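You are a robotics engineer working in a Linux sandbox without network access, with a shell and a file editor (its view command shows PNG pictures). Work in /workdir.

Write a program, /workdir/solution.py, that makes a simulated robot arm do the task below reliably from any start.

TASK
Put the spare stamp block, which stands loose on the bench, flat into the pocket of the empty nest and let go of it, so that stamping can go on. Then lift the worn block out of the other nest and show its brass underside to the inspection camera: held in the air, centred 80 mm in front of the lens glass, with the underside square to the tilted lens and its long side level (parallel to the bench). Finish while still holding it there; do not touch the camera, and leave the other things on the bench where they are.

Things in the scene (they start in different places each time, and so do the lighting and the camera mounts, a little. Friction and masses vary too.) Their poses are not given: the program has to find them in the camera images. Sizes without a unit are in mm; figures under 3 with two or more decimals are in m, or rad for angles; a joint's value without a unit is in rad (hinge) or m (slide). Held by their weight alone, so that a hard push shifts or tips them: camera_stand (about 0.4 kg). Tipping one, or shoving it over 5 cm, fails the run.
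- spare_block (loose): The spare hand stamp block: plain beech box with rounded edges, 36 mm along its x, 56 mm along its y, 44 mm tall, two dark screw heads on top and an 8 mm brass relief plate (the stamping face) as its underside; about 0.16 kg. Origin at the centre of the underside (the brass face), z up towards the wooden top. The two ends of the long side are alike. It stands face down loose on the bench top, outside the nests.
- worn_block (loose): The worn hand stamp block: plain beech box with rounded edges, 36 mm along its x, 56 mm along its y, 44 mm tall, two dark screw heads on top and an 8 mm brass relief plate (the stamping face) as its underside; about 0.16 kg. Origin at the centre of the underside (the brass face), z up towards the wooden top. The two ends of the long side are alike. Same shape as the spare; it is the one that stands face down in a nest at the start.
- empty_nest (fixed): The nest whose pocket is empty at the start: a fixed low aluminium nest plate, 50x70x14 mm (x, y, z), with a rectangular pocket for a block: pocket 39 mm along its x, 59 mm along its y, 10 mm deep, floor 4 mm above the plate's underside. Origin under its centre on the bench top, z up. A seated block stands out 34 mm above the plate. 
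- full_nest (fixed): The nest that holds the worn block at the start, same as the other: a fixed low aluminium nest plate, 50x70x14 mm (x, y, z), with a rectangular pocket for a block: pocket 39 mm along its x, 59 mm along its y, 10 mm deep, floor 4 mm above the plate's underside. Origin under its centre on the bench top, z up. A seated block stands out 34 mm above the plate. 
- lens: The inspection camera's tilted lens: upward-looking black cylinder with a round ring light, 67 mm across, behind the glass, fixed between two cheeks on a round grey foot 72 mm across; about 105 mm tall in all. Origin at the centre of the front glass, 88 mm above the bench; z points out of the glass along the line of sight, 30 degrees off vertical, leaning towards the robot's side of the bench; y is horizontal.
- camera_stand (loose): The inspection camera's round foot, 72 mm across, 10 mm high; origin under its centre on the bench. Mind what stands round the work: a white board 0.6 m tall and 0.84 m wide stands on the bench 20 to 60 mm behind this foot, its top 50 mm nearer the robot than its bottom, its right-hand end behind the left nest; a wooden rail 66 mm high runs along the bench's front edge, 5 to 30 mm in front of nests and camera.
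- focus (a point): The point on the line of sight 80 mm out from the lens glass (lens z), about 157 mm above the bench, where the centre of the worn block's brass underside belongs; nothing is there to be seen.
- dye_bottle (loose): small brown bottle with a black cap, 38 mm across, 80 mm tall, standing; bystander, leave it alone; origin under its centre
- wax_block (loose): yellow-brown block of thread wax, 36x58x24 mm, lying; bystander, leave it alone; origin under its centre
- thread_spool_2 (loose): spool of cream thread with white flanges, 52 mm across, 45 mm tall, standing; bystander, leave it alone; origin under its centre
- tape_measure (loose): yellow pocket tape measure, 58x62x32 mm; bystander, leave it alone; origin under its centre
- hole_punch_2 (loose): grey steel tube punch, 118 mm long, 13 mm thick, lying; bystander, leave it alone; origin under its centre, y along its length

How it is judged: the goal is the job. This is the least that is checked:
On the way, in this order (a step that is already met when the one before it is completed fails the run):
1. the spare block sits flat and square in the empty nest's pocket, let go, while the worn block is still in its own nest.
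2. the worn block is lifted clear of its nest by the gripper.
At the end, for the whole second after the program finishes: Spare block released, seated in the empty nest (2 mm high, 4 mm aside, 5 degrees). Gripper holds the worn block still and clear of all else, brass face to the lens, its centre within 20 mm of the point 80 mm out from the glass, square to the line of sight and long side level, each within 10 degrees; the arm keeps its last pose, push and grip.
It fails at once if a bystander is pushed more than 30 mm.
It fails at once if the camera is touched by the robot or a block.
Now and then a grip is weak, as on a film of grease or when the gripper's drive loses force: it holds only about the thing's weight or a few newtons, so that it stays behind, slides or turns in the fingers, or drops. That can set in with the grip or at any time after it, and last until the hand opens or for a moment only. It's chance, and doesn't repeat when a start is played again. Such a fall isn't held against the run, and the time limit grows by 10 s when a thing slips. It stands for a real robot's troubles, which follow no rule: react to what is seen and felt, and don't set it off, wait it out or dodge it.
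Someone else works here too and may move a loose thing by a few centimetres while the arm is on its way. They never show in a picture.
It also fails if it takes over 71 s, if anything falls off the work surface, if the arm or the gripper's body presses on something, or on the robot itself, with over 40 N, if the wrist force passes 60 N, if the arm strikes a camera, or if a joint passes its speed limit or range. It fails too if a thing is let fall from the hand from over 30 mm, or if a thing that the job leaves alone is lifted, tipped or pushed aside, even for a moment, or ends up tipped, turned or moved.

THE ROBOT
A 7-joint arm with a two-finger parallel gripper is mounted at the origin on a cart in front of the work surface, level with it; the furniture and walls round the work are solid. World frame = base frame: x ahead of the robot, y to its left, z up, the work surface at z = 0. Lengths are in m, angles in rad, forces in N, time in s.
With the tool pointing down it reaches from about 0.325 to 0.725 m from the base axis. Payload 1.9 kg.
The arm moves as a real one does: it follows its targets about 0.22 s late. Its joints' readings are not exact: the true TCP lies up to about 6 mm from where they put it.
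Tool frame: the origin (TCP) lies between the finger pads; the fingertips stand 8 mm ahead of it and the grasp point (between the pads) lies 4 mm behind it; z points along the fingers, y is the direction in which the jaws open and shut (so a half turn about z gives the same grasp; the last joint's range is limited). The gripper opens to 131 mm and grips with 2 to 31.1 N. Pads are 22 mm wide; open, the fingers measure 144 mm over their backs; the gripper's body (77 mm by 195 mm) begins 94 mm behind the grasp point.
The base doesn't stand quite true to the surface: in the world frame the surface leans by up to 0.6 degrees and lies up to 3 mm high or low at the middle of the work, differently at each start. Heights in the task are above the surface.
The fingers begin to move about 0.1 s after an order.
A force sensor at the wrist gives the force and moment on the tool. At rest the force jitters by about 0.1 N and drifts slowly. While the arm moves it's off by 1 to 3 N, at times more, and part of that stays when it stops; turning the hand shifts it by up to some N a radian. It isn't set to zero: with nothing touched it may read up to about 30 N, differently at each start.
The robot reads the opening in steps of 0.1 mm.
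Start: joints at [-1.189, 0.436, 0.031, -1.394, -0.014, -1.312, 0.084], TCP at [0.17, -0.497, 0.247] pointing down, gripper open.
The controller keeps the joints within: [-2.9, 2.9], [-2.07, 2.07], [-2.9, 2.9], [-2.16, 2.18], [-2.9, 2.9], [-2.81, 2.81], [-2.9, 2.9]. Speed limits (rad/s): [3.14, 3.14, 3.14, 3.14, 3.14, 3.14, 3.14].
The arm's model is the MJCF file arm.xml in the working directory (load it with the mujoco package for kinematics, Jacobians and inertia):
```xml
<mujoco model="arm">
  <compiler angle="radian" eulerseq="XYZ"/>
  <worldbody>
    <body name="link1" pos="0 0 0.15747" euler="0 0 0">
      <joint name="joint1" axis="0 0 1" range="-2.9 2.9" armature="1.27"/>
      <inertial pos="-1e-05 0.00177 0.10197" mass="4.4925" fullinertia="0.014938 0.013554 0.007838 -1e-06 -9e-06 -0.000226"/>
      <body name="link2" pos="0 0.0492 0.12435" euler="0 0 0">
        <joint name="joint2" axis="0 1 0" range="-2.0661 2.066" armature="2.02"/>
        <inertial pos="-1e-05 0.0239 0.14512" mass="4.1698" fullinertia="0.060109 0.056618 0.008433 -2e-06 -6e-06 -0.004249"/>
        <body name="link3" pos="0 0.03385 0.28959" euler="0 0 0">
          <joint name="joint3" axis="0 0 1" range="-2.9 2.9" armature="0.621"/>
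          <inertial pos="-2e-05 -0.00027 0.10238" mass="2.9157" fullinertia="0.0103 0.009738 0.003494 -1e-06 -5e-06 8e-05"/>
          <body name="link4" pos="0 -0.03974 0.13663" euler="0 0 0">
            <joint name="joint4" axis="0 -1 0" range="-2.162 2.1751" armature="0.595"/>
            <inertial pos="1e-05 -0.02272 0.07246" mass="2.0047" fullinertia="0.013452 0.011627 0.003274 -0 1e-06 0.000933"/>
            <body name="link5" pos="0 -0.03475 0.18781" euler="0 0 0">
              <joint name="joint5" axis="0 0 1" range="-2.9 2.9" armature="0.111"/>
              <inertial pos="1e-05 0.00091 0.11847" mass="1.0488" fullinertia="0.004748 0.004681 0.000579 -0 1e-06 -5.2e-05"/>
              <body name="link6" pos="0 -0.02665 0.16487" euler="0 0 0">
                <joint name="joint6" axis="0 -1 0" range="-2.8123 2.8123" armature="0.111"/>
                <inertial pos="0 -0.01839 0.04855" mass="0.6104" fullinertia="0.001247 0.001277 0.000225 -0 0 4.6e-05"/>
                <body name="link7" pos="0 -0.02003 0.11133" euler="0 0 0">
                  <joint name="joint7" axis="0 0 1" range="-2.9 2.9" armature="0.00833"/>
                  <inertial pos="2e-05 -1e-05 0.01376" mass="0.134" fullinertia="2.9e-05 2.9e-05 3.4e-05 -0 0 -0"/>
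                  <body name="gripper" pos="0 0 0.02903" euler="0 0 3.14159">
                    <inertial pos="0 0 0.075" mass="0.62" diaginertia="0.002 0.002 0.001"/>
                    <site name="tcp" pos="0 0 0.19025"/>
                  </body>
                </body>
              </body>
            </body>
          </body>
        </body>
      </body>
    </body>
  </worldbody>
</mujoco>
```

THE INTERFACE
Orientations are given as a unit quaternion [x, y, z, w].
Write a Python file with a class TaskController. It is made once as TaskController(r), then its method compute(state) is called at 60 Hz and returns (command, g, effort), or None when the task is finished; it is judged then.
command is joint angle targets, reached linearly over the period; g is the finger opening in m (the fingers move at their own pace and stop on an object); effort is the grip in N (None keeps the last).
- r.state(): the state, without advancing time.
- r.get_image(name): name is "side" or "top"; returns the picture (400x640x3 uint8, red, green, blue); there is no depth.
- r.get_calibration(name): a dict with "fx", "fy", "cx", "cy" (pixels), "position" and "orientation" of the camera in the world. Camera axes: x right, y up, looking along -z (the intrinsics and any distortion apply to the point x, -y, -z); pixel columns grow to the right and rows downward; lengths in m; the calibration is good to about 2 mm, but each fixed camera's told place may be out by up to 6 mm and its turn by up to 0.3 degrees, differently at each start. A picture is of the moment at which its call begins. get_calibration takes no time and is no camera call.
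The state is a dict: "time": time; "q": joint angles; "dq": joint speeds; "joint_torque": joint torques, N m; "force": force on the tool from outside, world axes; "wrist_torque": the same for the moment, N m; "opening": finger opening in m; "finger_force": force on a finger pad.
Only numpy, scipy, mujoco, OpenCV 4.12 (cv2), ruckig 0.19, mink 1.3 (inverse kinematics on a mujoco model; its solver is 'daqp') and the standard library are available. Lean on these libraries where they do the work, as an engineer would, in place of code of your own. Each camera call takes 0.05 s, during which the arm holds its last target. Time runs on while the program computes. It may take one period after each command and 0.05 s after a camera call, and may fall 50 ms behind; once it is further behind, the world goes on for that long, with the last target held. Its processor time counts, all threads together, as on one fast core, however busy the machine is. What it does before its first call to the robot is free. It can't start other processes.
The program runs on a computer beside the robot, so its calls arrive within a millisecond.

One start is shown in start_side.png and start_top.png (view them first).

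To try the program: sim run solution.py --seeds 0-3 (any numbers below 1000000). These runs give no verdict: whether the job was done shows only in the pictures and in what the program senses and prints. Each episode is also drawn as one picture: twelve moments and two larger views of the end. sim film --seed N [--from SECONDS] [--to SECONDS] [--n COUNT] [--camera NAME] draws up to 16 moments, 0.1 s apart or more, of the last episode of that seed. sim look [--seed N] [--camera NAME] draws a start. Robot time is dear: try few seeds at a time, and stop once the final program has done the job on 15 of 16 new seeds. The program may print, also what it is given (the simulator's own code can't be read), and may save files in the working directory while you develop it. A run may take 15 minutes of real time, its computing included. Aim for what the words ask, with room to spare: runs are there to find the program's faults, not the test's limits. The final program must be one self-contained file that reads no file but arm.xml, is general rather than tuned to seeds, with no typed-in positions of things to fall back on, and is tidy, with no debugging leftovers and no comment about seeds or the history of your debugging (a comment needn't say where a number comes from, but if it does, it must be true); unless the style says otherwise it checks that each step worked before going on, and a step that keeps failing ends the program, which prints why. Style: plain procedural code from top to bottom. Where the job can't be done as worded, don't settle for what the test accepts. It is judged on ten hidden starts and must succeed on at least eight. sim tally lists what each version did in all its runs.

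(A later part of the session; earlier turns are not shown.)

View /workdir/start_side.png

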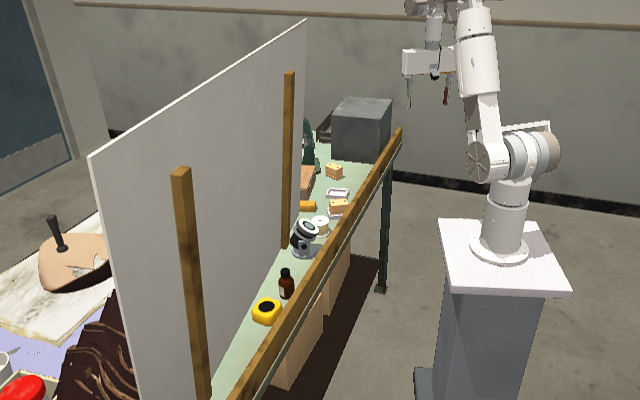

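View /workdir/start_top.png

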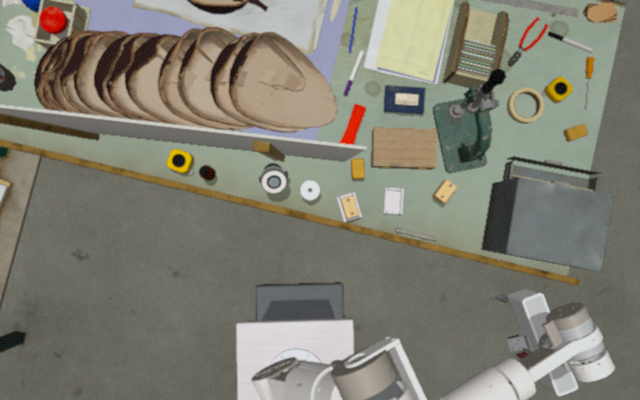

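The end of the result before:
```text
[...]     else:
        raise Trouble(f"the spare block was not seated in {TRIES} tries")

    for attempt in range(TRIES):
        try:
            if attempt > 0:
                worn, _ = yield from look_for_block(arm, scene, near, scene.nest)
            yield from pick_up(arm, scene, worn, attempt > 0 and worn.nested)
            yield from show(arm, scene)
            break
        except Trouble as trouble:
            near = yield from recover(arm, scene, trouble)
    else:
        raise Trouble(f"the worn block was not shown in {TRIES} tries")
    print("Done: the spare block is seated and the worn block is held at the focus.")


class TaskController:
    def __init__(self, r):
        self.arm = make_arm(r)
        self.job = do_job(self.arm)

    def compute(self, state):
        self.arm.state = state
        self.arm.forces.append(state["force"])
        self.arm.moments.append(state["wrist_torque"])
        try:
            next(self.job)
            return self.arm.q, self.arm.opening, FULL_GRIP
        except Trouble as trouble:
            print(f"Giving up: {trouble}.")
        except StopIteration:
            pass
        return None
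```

```bash
cd /workdir && sim look --seed 307 --camera top; sim look --seed 307 --camera side; ls log | head -50; ls log | wc -l; grep -n DBG p_*.py; cat s.py t.py
```

```bash
cd /workdir && sed -n 350,610p solution.py
```

```text
picture: /workdir/pics/look_1.png
picture: /workdir/pics/look_2.png
e1799220273.pkl
exp1.pkl
r1799220595380.pkl
r1799220604043.pkl
r1799220798487.pkl
r1799220800256.pkl
r1799220800397.pkl
r1799220817877.pkl
r1799220943583.pkl
r1799220945247.pkl
r1799220951904.pkl
r1799220954746.pkl
r1799221003089.pkl
r1799221004277.pkl
r1799221005923.pkl
r1799221098831.pkl
r1799221263379.pkl
r1799221267119.pkl
r1799221278782.pkl
r1799221284583.pkl
r1799221327355.pkl
r1799221327742.pkl
r1799221330635.pkl
r1799221361783.pkl
r1799221718927.pkl
r1799221721502.pkl
r1799221722107.pkl
r1799221731676.pkl
r1799222151291.pkl
r1799222243875.pkl
r1799222250365.pkl
r1799222601400.pkl
r1799222616908.pkl
r1799222619187.pkl
r1799222635275.pkl
r1799222785486.pkl
r1799222790541.pkl
r1799222799968.pkl
r1799222819032.pkl
39
p_job.py:34:    DBG.append(dict(top=top,side=side)) #DBG
p_job.py:64:                print('%.1f offset'%arm.state['time'],arm.offset*1e3) #DBG
p_job.py:90:        DBG.append(dict(top=top)); print('%.1f look'%arm.state['time'],*[(coordinates(b.pose)[:4]*[1e3,1e3,1e3,57.3]).round(1) for b in blocks],*[round(float(b.misfit),2) for b in blocks]) #DBG
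p_job.py:103:    print('%.1f'%arm.state['time'],'F %.1f'%arm.state['finger_force'],end='') #DBG
p_job.py:157:    print('shift %.3f'%shift) #DBG
p_job.py:208:    print('%.1f dip'%arm.state['time'],contact is not None and near_edge(contact)*1e3) #DBG
p_job.py:214:    print('%.1f wall'%arm.state['time'],contact is not None and near_edge(contact)*1e3) #DBG
p_job.py:222:    print('%.1f floor'%arm.state['time'],contact is not None and near_edge(contact)*1e3) #DBG
p_job.py:253:            print('%.1f final err'%arm.state['time'],error*1e3,arm.state['q'],'grip',(arm.grip-GOOD_GRIP)*[1e3,1e3,57.3]) #DBG
p_job.py:339:def dump(log,nm): #DBG
p_job.py:340:    import pickle #DBG
p_job.py:341:    u=lambda v: altered(v,image=v.image.astype(np.uint8)) if isinstance(v,SimpleNamespace) else v.astype(np.uint8) if getattr(v,'ndim',0)==3 else v #DBG
p_job.py:342:    pickle.dump(([{k:u(v) for k,v in e.items()} for e in DBG],log),open(nm,'wb')) #DBG
p_job.py:347:        self.log=[]; np.set_printoptions(precision=2,suppress=True,linewidth=200) #DBG
p_job.py:353:        if state['time']>69.5 and not hasattr(self,'d'): import pickle,time; self.d=nm='log/r%d.pkl'%(time.time()*1000); dump(self.log,nm); print(nm) #DBG
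p_job.py:354:        self.log.append(dict(state,T=self.arm.target,held=self.arm.grip is not None)) #DBG
p_job.py:362:        import pickle,time; nm='log/r%d.pkl'%(time.time()*1000); dump(self.log,nm); print(nm,'min grip',min([l['finger_force'] for l in self.log if l['held']]+[99])) #DBG
p_vision.py:140:        if SCR is not None: SCR.append(round(best,2)) #DBG
p_vision.py:230:        print('nest misfit %.2f'%misfit) #DBG
p_vision.py:243:    if SCR is not None: SCR.append([round(float(red(disc(0.001, head)) / red(disc(0.007, head))),2) for head in heads]) #DBG
p_vision.py:247:SCR=None #DBG
p_vision.py:264:            blocks[-1].misfit=misfit #DBG
p_vision.py:319:    print('lens',round(best,2),above,aside,np.degrees([above[2],aside[2]])) #DBG
p_vision.py:327:    print('  lens corr',np.corrcoef(colours.sum(axis=1), colours_at(image, pixels).sum(axis=1))[0, 1]) #DBG
p_vision.py:402:    grip=grip_at(p); print(' across %.1f'%(p[0]*1e3) if end_on else '',end='') #DBG
p_vision.py:403:    DBG.append(dict(bg=background,image=image,frame=frame,expected=expected,hand=hand,opening=opening,grip=grip,pixels=pixels,beech=beech)); print('  meas',(grip-expected)*[1e3,1e3,57.3],'%.2f'%beech[inside].mean(),inside.sum()) #DBG
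p_vision.py:405:DBG=[] #DBG
import sys,pickle,numpy as np,cv2
from dev import *
from t import draw
def sheet(f):
    D,LOG=pickle.load(open(f,'rb')); out=[]
    for e in D:
        if 'grip' in e:
            T=e['frame']@grip_pose(e['grip']); v=altered(e['bg'],image=e['image']); m=altered(v,image=v.image*0+128); m.image[e['pixels'][:,1],e['pixels'][:,0]]=e['beech'][:,None]*255
            out.append(np.vstack([draw(x,block_shapes(T)[:2],T[:3,3]+[0,0,.02],22,4) for x in(v,m)]))
        elif 'side' not in e: out.append(cv2.resize(e['top'].image[140:270,320:496].astype(np.uint8),(476,352),interpolation=cv2.INTER_CUBIC))
    return np.hstack(out)
if __name__=='__main__':
    S=[sheet(f) for f in sys.argv[1:]]; rows=[s[:,i:i+2100] for s in S for i in range(0,s.shape[1],2100)]
    cv2.imwrite('b.png',np.vstack([np.pad(s,((0,0),(0,2100-s.shape[1]),(0,0))) for s in rows])[...,::-1])
from c import D,np,cv2
from p_vision import *
import time,sys
np.set_printoptions(precision=4,suppress=True,linewidth=200)
class R:
    def __init__(s,d): s.d=d;s.i=0
    def get_image(s,n): s.i+=1; return s.d[n][s.i%4]
    def get_calibration(s,n): return s.d[n+'_cal']
def draw(v,shapes,c,h=22,k=7):
    c=np.round(project(v,c)).astype(int)
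    im=cv2.resize(v.image[c[1]-h:c[1]+h,c[0]-h:c[0]+h].astype(np.uint8),None,fx=k,fy=k,interpolation=cv2.INTER_CUBIC)
    for s in shapes:
        p=((project(v,s)-c+h+.5)*k-.5)
        cv2.polylines(im,[cv2.convexHull(np.round(p*16).astype(np.int32))],True,(255,0,0),1,cv2.LINE_AA,4)
    return im
yaw=lambda T:np.degrees(np.arctan2(T[1,1],T[0,1]))
if __name__=='__main__':
  rows=[]
  for i,d in enumerate(D):
    t=time.time()
    r=R(d); top=take_picture(r,'top',2); side=take_picture(r,'side')
    N=find_empty_nest(top); B=find_blocks(top); t1=time.time();L,a=find_lens(top,side)
    print(i,'%.2f %.2f'%(t1-t,time.time()-t1),N[:2,3],'%.1f'%yaw(N),[(b.pose[:2,3],'%.1f'%yaw(b.pose),bool(b.nested),'%.3f'%b.misfit) for b in B])
    B.sort(key=lambda b:b.nested)
    rows.append(np.hstack([draw(top,nest_shapes(N),N[:3,3])]+[draw(top,block_shapes(b.pose),b.pose[:3,3]) for b in B[:2]]+[draw(top,lens_shapes([*L[:2,3],a[2]]),L[:3,3]),draw(side,lens_shapes(a),lens_pose(*a)[:3,3]),draw(side,block_shapes(B[0].pose),B[0].pose[:3,3])]))
  cv2.imwrite('a.png',np.vstack(rows[:6])[...,::-1])
```

```text
    return (warmth(colours) > 0.13) & (green < red + 3) & (green - blue > 0.33 * (red - blue))


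# A block's rounded edges and its inset brass make it look a little smaller than it is.
BLOCK_OUTLINE = box(BLOCK - [0.001, 0.001, 0.0035]) + 0.003 * Z


def measure_block(background, image, frame, expected, hand, opening):
    """A block's (along, up, pitch) in a frame, from its outline in a side picture, or None."""
    room = box(BLOCK + [0, 0.03, 0.045]) - 0.03 * Z
    pixels, before = pixels_around(background, apply(frame @ grip_pose(expected), room), 2)
    gain = np.median((image[::8, ::8] + 1) / (background.image[::8, ::8] + 1))
    now, before = colours_at(image, pixels) / gain + 1, before + 1
    changed = np.abs(now - before).max(axis=1) > 6
    beech = is_wooden(now) & changed
    finger = box(np.array([FINGER_THICKNESS + 0.005, FINGER_WIDTH + 0.007, 0.1])) - (FINGER_TIP + 0.004) * Z
    hidden = np.any([coverage(background, apply(hand, finger + side * (opening + FINGER_THICKNESS) / 2 * X),
                              pixels) > 0.5 for side in (1, -1)], axis=0)
    weight = np.where(beech, 1.0, ~hidden)
    weight[beech & is_wooden(before)] = 0.5    # wood where wood was may be just a change of light
    on_other = coverage(background, apply(background.other, box(BLOCK + 0.003)), pixels) > 0.3
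    weight[on_other & beech & ~is_wooden(before)] = 0.0    # the other block, where it was painted out
    sight = frame[:3, 3] - background.position
    if np.linalg.norm(background.other[:3, 3] - background.position) < np.linalg.norm(sight):
        weight[on_other] = 0.0
    pixels, beech, weight = pixels[weight > 0], beech[weight > 0], weight[weight > 0]
    # One picture shows no depth.  Seen end on, the block's place along its length is taken as known,
    # and the fit's first parameter takes up the camera's sideways error instead.
    end_on = abs(frame[2, 0]) > 0.3 or abs(sight @ frame[:3, 1]) > 2 * abs(sight @ frame[:3, 0])
    scale = np.array([0.003, 0.003, 0.06])

    def grip_at(p):
        return expected + p * [not end_on, 1, 1]

    def outline(p):
        return apply(frame @ pose(end_on * p[0] * X) @ grip_pose(grip_at(p)), BLOCK_OUTLINE)

    def residual(p, blur):
        mismatch = weight * (coverage(background, outline(p), pixels, blur) - beech)
        return np.r_[mismatch, p / scale * [0.4, 0.2, 0.4]]

    guesses = np.array(list(itertools.product([0], [0.01, 0, -0.01, -0.02], [-0.35, 0, 0.35])))
    p = min(guesses, key=lambda p: np.square(residual(p, 1.5)).sum())
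    p, _ = minimise(lambda p: residual(p, 0.8), p, scale, 0.5)
    inside = coverage(background, outline(p), pixels) > 0.8
    return grip_at(p) if beech[inside].sum() > max(0.6 * inside.sum(), 25) else None


# ------------------------------------------------------------------ motion
# Poses are in the frame in which the top camera sees the bench; arm.offset leads from there to
# the arm's own frame.  The hand's frame lies at the TCP, with x along the jaws' travel and z up
# the fingers, so that it is parallel to the frame of a block that it holds.

PERIOD = 1 / 60
HAND_TO_TOOL = np.array([[0, 1, 0], [1, 0, 0], [0, 0, -1.0]])
WRIST, SHOULDER = 0.331, 0.282               # above the TCP, above the base
FAST, GENTLE, FEELING = 0.35, 0.15, 0.016    # m/s
SENSOR_LEVER = 0.2                           # from the force sensor to the fingertips
JOINT_SPEED = 2.3                            # rad/s
FULL_GRIP, KNOCK_FORCE = 31.0, 15.0          # N


def make_arm(r):
    model = mujoco.MjModel.from_xml_path("arm.xml")
    posture = mink.PostureTask(model, cost=[0, 0, 0.01, 0, 0, 0, 0])
    limits = [mink.ConfigurationLimit(model, min_distance_from_limits=0.025),
              mink.VelocityLimit(model, {model.joint(i).name: JOINT_SPEED for i in range(7)})]
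    state = r.state()
    arm = SimpleNamespace(r=r, state=state, forces=[state["force"]], moments=[], q=np.array(state["q"]),
                          opening=state["opening"], offset=np.zeros(3), grip=None, weak=False,
                          trail=collections.deque(maxlen=5), knocked_at=-np.inf,
                          kinematics=mink.Configuration(model), posture=posture,
                          limits=limits,
                          task=mink.FrameTask("tcp", "site", 1.0, 0.5),
                          planner=ruckig.Ruckig(6, PERIOD), path=ruckig.InputParameter(6))
    arm.path.synchronization = ruckig.Synchronization.Phase
    restart_path(arm, hand_pose(arm))
    return arm


def coordinates(T):
    """x, y, z, yaw, pitch, roll of a pose."""
    yaw, pitch, roll = Rotation.from_matrix(T[:3, :3]).as_euler("ZXY")
    return np.r_[T[:3, 3], (yaw + 1.5 * np.pi) % (2 * np.pi) - 1.5 * np.pi, pitch, roll]


def hand_pose(arm):
    """Where the joint readings put the hand."""
    arm.kinematics.update(arm.state["q"])
    T = arm.kinematics.get_transform_frame_to_world("tcp", "site").as_matrix()
    T[:3, :3] = T[:3, :3] @ HAND_TO_TOOL.T
    T[:3, 3] -= arm.offset
    return T


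def restart_path(arm, T):
    """Make the hand's target stand still at this pose."""
    arm.path.current_position = coordinates(T)
    arm.path.current_velocity = arm.path.current_acceleration = np.zeros(6)
    aim(arm, T)


def elbow_swivel(T):
    """Joint 3 for a hand pose.  Swivelling keeps the elbow off its stop when the wrist comes near."""
    distance = np.linalg.norm(apply(T, WRIST * Z) - SHOULDER * Z)
    return -np.interp(distance, [0.33, 0.44], [1.1, 0.0])


def aim(arm, T):
    """Set the joint targets for a hand pose near the last one."""
    arm.target = T
    arm.posture.set_target(np.eye(7)[2] * elbow_swivel(T))
    arm.task.set_target(mink.SE3.from_rotation_and_translation(
        mink.SO3.from_matrix(T[:3, :3] @ HAND_TO_TOOL), T[:3, 3] + arm.offset))
    arm.kinematics.update(arm.q)
    for _ in range(2):
        step = mink.solve_ik(arm.kinematics, [arm.task, arm.posture], PERIOD / 2, "daqp", 1e-8,
                             limits=arm.limits)
        arm.kinematics.integrate_inplace(step, PERIOD / 2)
    arm.q = arm.kinematics.q


def force(arm, samples):
    return np.mean(arm.forces[-samples:], axis=0)


def tick(arm):
    """Let one period pass, watching for a knock, a lost block or a weak grip."""
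    yield
    arm.trail.append(hand_pose(arm))
    if np.linalg.norm(force(arm, 2) - np.median(arm.forces[-60:], axis=0)) > KNOCK_FORCE:
        if arm.state["time"] > arm.knocked_at + 1.0:
            arm.knocked_at = arm.state["time"]
            restart_path(arm, arm.trail[0])
            raise Trouble("the hand knocked against something")
    if arm.grip is not None and arm.state["opening"] < BLOCK[0] - 0.004:
        arm.grip = None
        if arm.path.current_velocity[2] < 0:    # the shut fingers must not come down on it
            restart_path(arm, hand_pose(arm))
        raise Trouble("the block slipped out of the fingers")
    if arm.grip is not None and not arm.weak and arm.state["finger_force"] < 0.6 * FULL_GRIP:
        arm.weak = True
        raise Trouble("the fingers have lost their force")


def wait(arm, seconds):
    for _ in range(round(seconds / PERIOD)):
        yield from tick(arm)


def settle(arm, within):
    """Wait for the arm to catch up with its target."""
    for _ in range(60):
        error = coordinates(hand_pose(arm)) - coordinates(arm.target)
        if np.linalg.norm(error[:3]) < within and np.abs(error[3:]).max() < 10 * within:
            break
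        yield from tick(arm)


def path_to(arm, T, speed):
    """Lead the hand's target to a pose; yields the distance still to go once per period."""
    path, per_axis = arm.path, np.array([1, 1, 1, 4, 4, 4])
    # Ruckig fails on differences of the size of rounding errors, so those are cleared first.
    path.target_position = np.round(coordinates(T), 5)
    path.current_position = np.round(path.current_position, 5)
    path.current_velocity = np.round(path.current_velocity, 4)
    path.current_acceleration = np.round(path.current_acceleration, 3)
    path.max_velocity = per_axis * max(speed, np.abs(path.current_velocity / per_axis).max())
    path.max_acceleration = per_axis * 1.0
    path.max_jerk = per_axis * 10.0
    output = ruckig.OutputParameter(6)
    arm.planner.reset()
    result = ruckig.Result.Working
    while result == ruckig.Result.Working:
        result = arm.planner.update(path, output)
        output.pass_to_input(path)
        aim(arm, pose(output.new_position[:3], *output.new_position[3:]))
        yield np.linalg.norm(arm.target[:3, 3] - T[:3, 3])


def move(arm, T, speed=FAST, blend=0.0):
    """Move the hand to a pose, or to within `blend` of it if another move follows."""
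    for distance in path_to(arm, T, speed):
        yield from tick(arm)
        if distance < blend:
            break


def feel(arm, travel, speed=FEELING):
    """Creep down or sideways until something resists; returns the hand's pose there, or None.

    A sideways touch is read from the wrist's moment, which is much quieter than its force.
    Downwards, the force that counts as a touch grows with the speed, as the sensor's error does.
    """
    direction = travel / np.linalg.norm(travel)
    sideways = abs(direction[2]) < 0.5
    threshold = 0.6 if sideways else 0.8 + 90 * speed

    def resistance(samples):
        if sideways:
            return np.cross(Z, direction) @ np.mean(arm.moments[-samples:], axis=0) / SENSOR_LEVER
        return -direction @ force(arm, samples)

    yield from settle(arm, 0.001)
    yield from wait(arm, 0.1)
    rest = resistance(6)
    for _ in itertools.chain(path_to(arm, pose(travel) @ arm.target, speed), range(18)):
        yield from tick(arm)
        if resistance(2) - rest > threshold:
            contact = hand_pose(arm)
            gone = (contact[:3, 3] - arm.target[:3, 3]) @ direction
            restart_path(arm, pose((gone - 0.0005) * direction) @ arm.target)
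            return contact
    return None


def set_fingers(arm, opening):
    """Open or shut the fingers and wait until they stand still."""
    arm.opening = opening
    yield from wait(arm, 0.2)
    for _ in range(20):
        before = arm.state["opening"]
        yield from wait(arm, 0.05)
        if abs(arm.state["opening"] - before) < 0.0002:
            break


# ---------------------------------------------------------------- the steps

TRIES = 6
CARRY_HEIGHT = 0.11                 # of the TCP: a held block clears a standing one
LEAN = np.radians(8)                # towards the robot: dips a block's near end, spares the board
GRIP_HEIGHT = 0.025                 # of the TCP above a block's underside
GOOD_GRIP = np.array([0, BLOCK[2] / 2 - GRIP_HEIGHT, 0])
GRIP_NOISE = 0.0065                 # a smaller shift in the fingers may be the camera's error
GRIP_USABLE = np.array([0.014, 0.016, np.radians(7)])
HOVER_HEIGHT = BLOCK[2] + FINGER_TIP + 0.008    # of the TCP: the fingertips just clear a standing block
OPEN = BLOCK[0] + 0.024


def within(frame, T):
    """Position of a pose in another frame."""
    return (np.linalg.inv(frame) @ T)[:3, 3]


def hand_for(arm, block):
    """The hand pose that puts the held block at this pose."""
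    return block @ np.linalg.inv(grip_pose(arm.grip))


def side_image(arm):
    return take_picture(arm.r, "side").image


def survey(arm):
    """Find everything while the arm is still out of the way."""
    top, side = take_picture(arm.r, "top", 3), take_picture(arm.r, "side")
    blocks = find_blocks(top)
    spare = next((b.pose for b in blocks if not b.nested), None)
    worn = next((b.pose for b in blocks if b.nested), None)
    if spare is None or worn is None:
```

View /workdir/pics/look_1.png

View /workdir/pics/look_2.png

```bash
cd /workdir && cat c.py; ls; sed -n 295,322p p_vision.py
```

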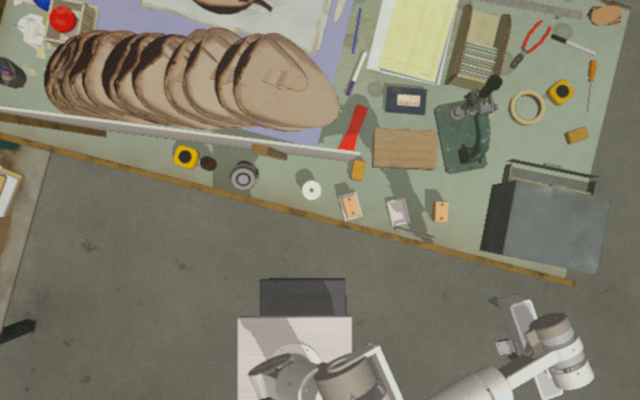

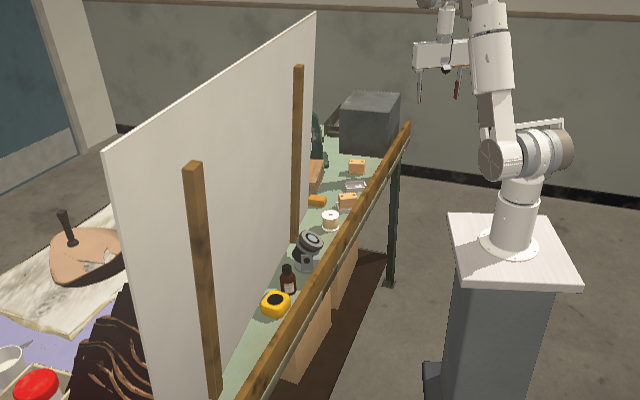

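```text
import pickle,glob,cv2,numpy as np
from scipy.spatial.transform import Rotation as Rot
D=[pickle.load(open(f,'rb')) for f in sorted(glob.glob('data/*.pkl'))]
def proj(c,P):
    R=Rot.from_quat(c['orientation']).as_matrix()
    p=(np.asarray(P)-c['position'])@R
    return np.stack([c['cx']+c['fx']*p[...,0]/-p[...,2],c['cy']+c['fy']*p[...,1]/p[...,2]],-1)
def rect(im,c,z,x0=.25,x1=.68,y0=-.55,y1=.25,res=.0008):
    X,Y=np.meshgrid(np.arange(x1,x0,-res),np.arange(y1,y0,-res),indexing='ij')
    uv=proj(c,np.stack([X,Y,X*0+z],-1)).astype(np.float32)
    return cv2.remap(im,uv[...,0],uv[...,1],cv2.INTER_CUBIC)
E.pk
a.png
arm.xml
b.png
build.sh
c.py
data
dev.py
dev1.py
ex.py
exp1.py
exp2.py
f.py
grab.py
inj.py
inj_w.py
inj_x.py
inj_y.py
k.py
lib.py
log
m_side.png
m_top.png
o1
o2
o3
old.py
p_exp.py
p_job.py
p_motion.py
p_vision.py
pics
s.py
solution.py
start_side.png
start_top.png
t.py
tr.py
v.py
v2.py
                          guess, np.full(2, 0.003), 2, tone)
    return shifted(side, shift)


def find_lens(top, side, near=None):
    """The lens's pose, and the side view brought to agree with the top one there."""
    plan, in_reach = plan_view(top, LENS_HEIGHT)
    if near is not None:
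        in_reach &= distance_from(near) < 0.1
    row, column = np.mgrid[-18:19, -18:19] * PLAN_STEP
    radius = np.hypot(row / np.cos(LENS_TILT), column)
    template = np.select([radius < GLASS_RADIUS, radius < BARREL_RADIUS, radius < RING_RADIUS],
                         [0.6, 0.1, 1.0], 0.5).astype(np.float32)
    score = cv2.matchTemplate(plan.min(axis=2).astype(np.float32),
                              cv2.GaussianBlur(template, (0, 0), 1), cv2.TM_CCOEFF_NORMED)
    _, best, _, cell = cv2.minMaxLoc(np.pad(score, 18) * in_reach)
    if best < 0.6:
        raise Trouble("the lens cannot be found")
    scale = np.array([0.001, 0.001, 0.05])
    above = np.r_[plan_point(cell), 0.0]
    for _ in range(2):
        above, _ = fit_shapes(top, lens_shapes, above, scale, 1, full_colour)
    side = register(side, lens_shapes(above), 0.006, full_colour)
    aside, _ = fit_shapes(side, lens_shapes, above, scale, 1, full_colour)
    print('lens',round(best,2),above,aside,np.degrees([above[2],aside[2]])) #DBG
    azimuth = (above[2] + aside[2]) / 2 if abs(above[2] - aside[2]) < 0.15 else above[2]
    return lens_pose(above[0], above[1], azimuth), side
```

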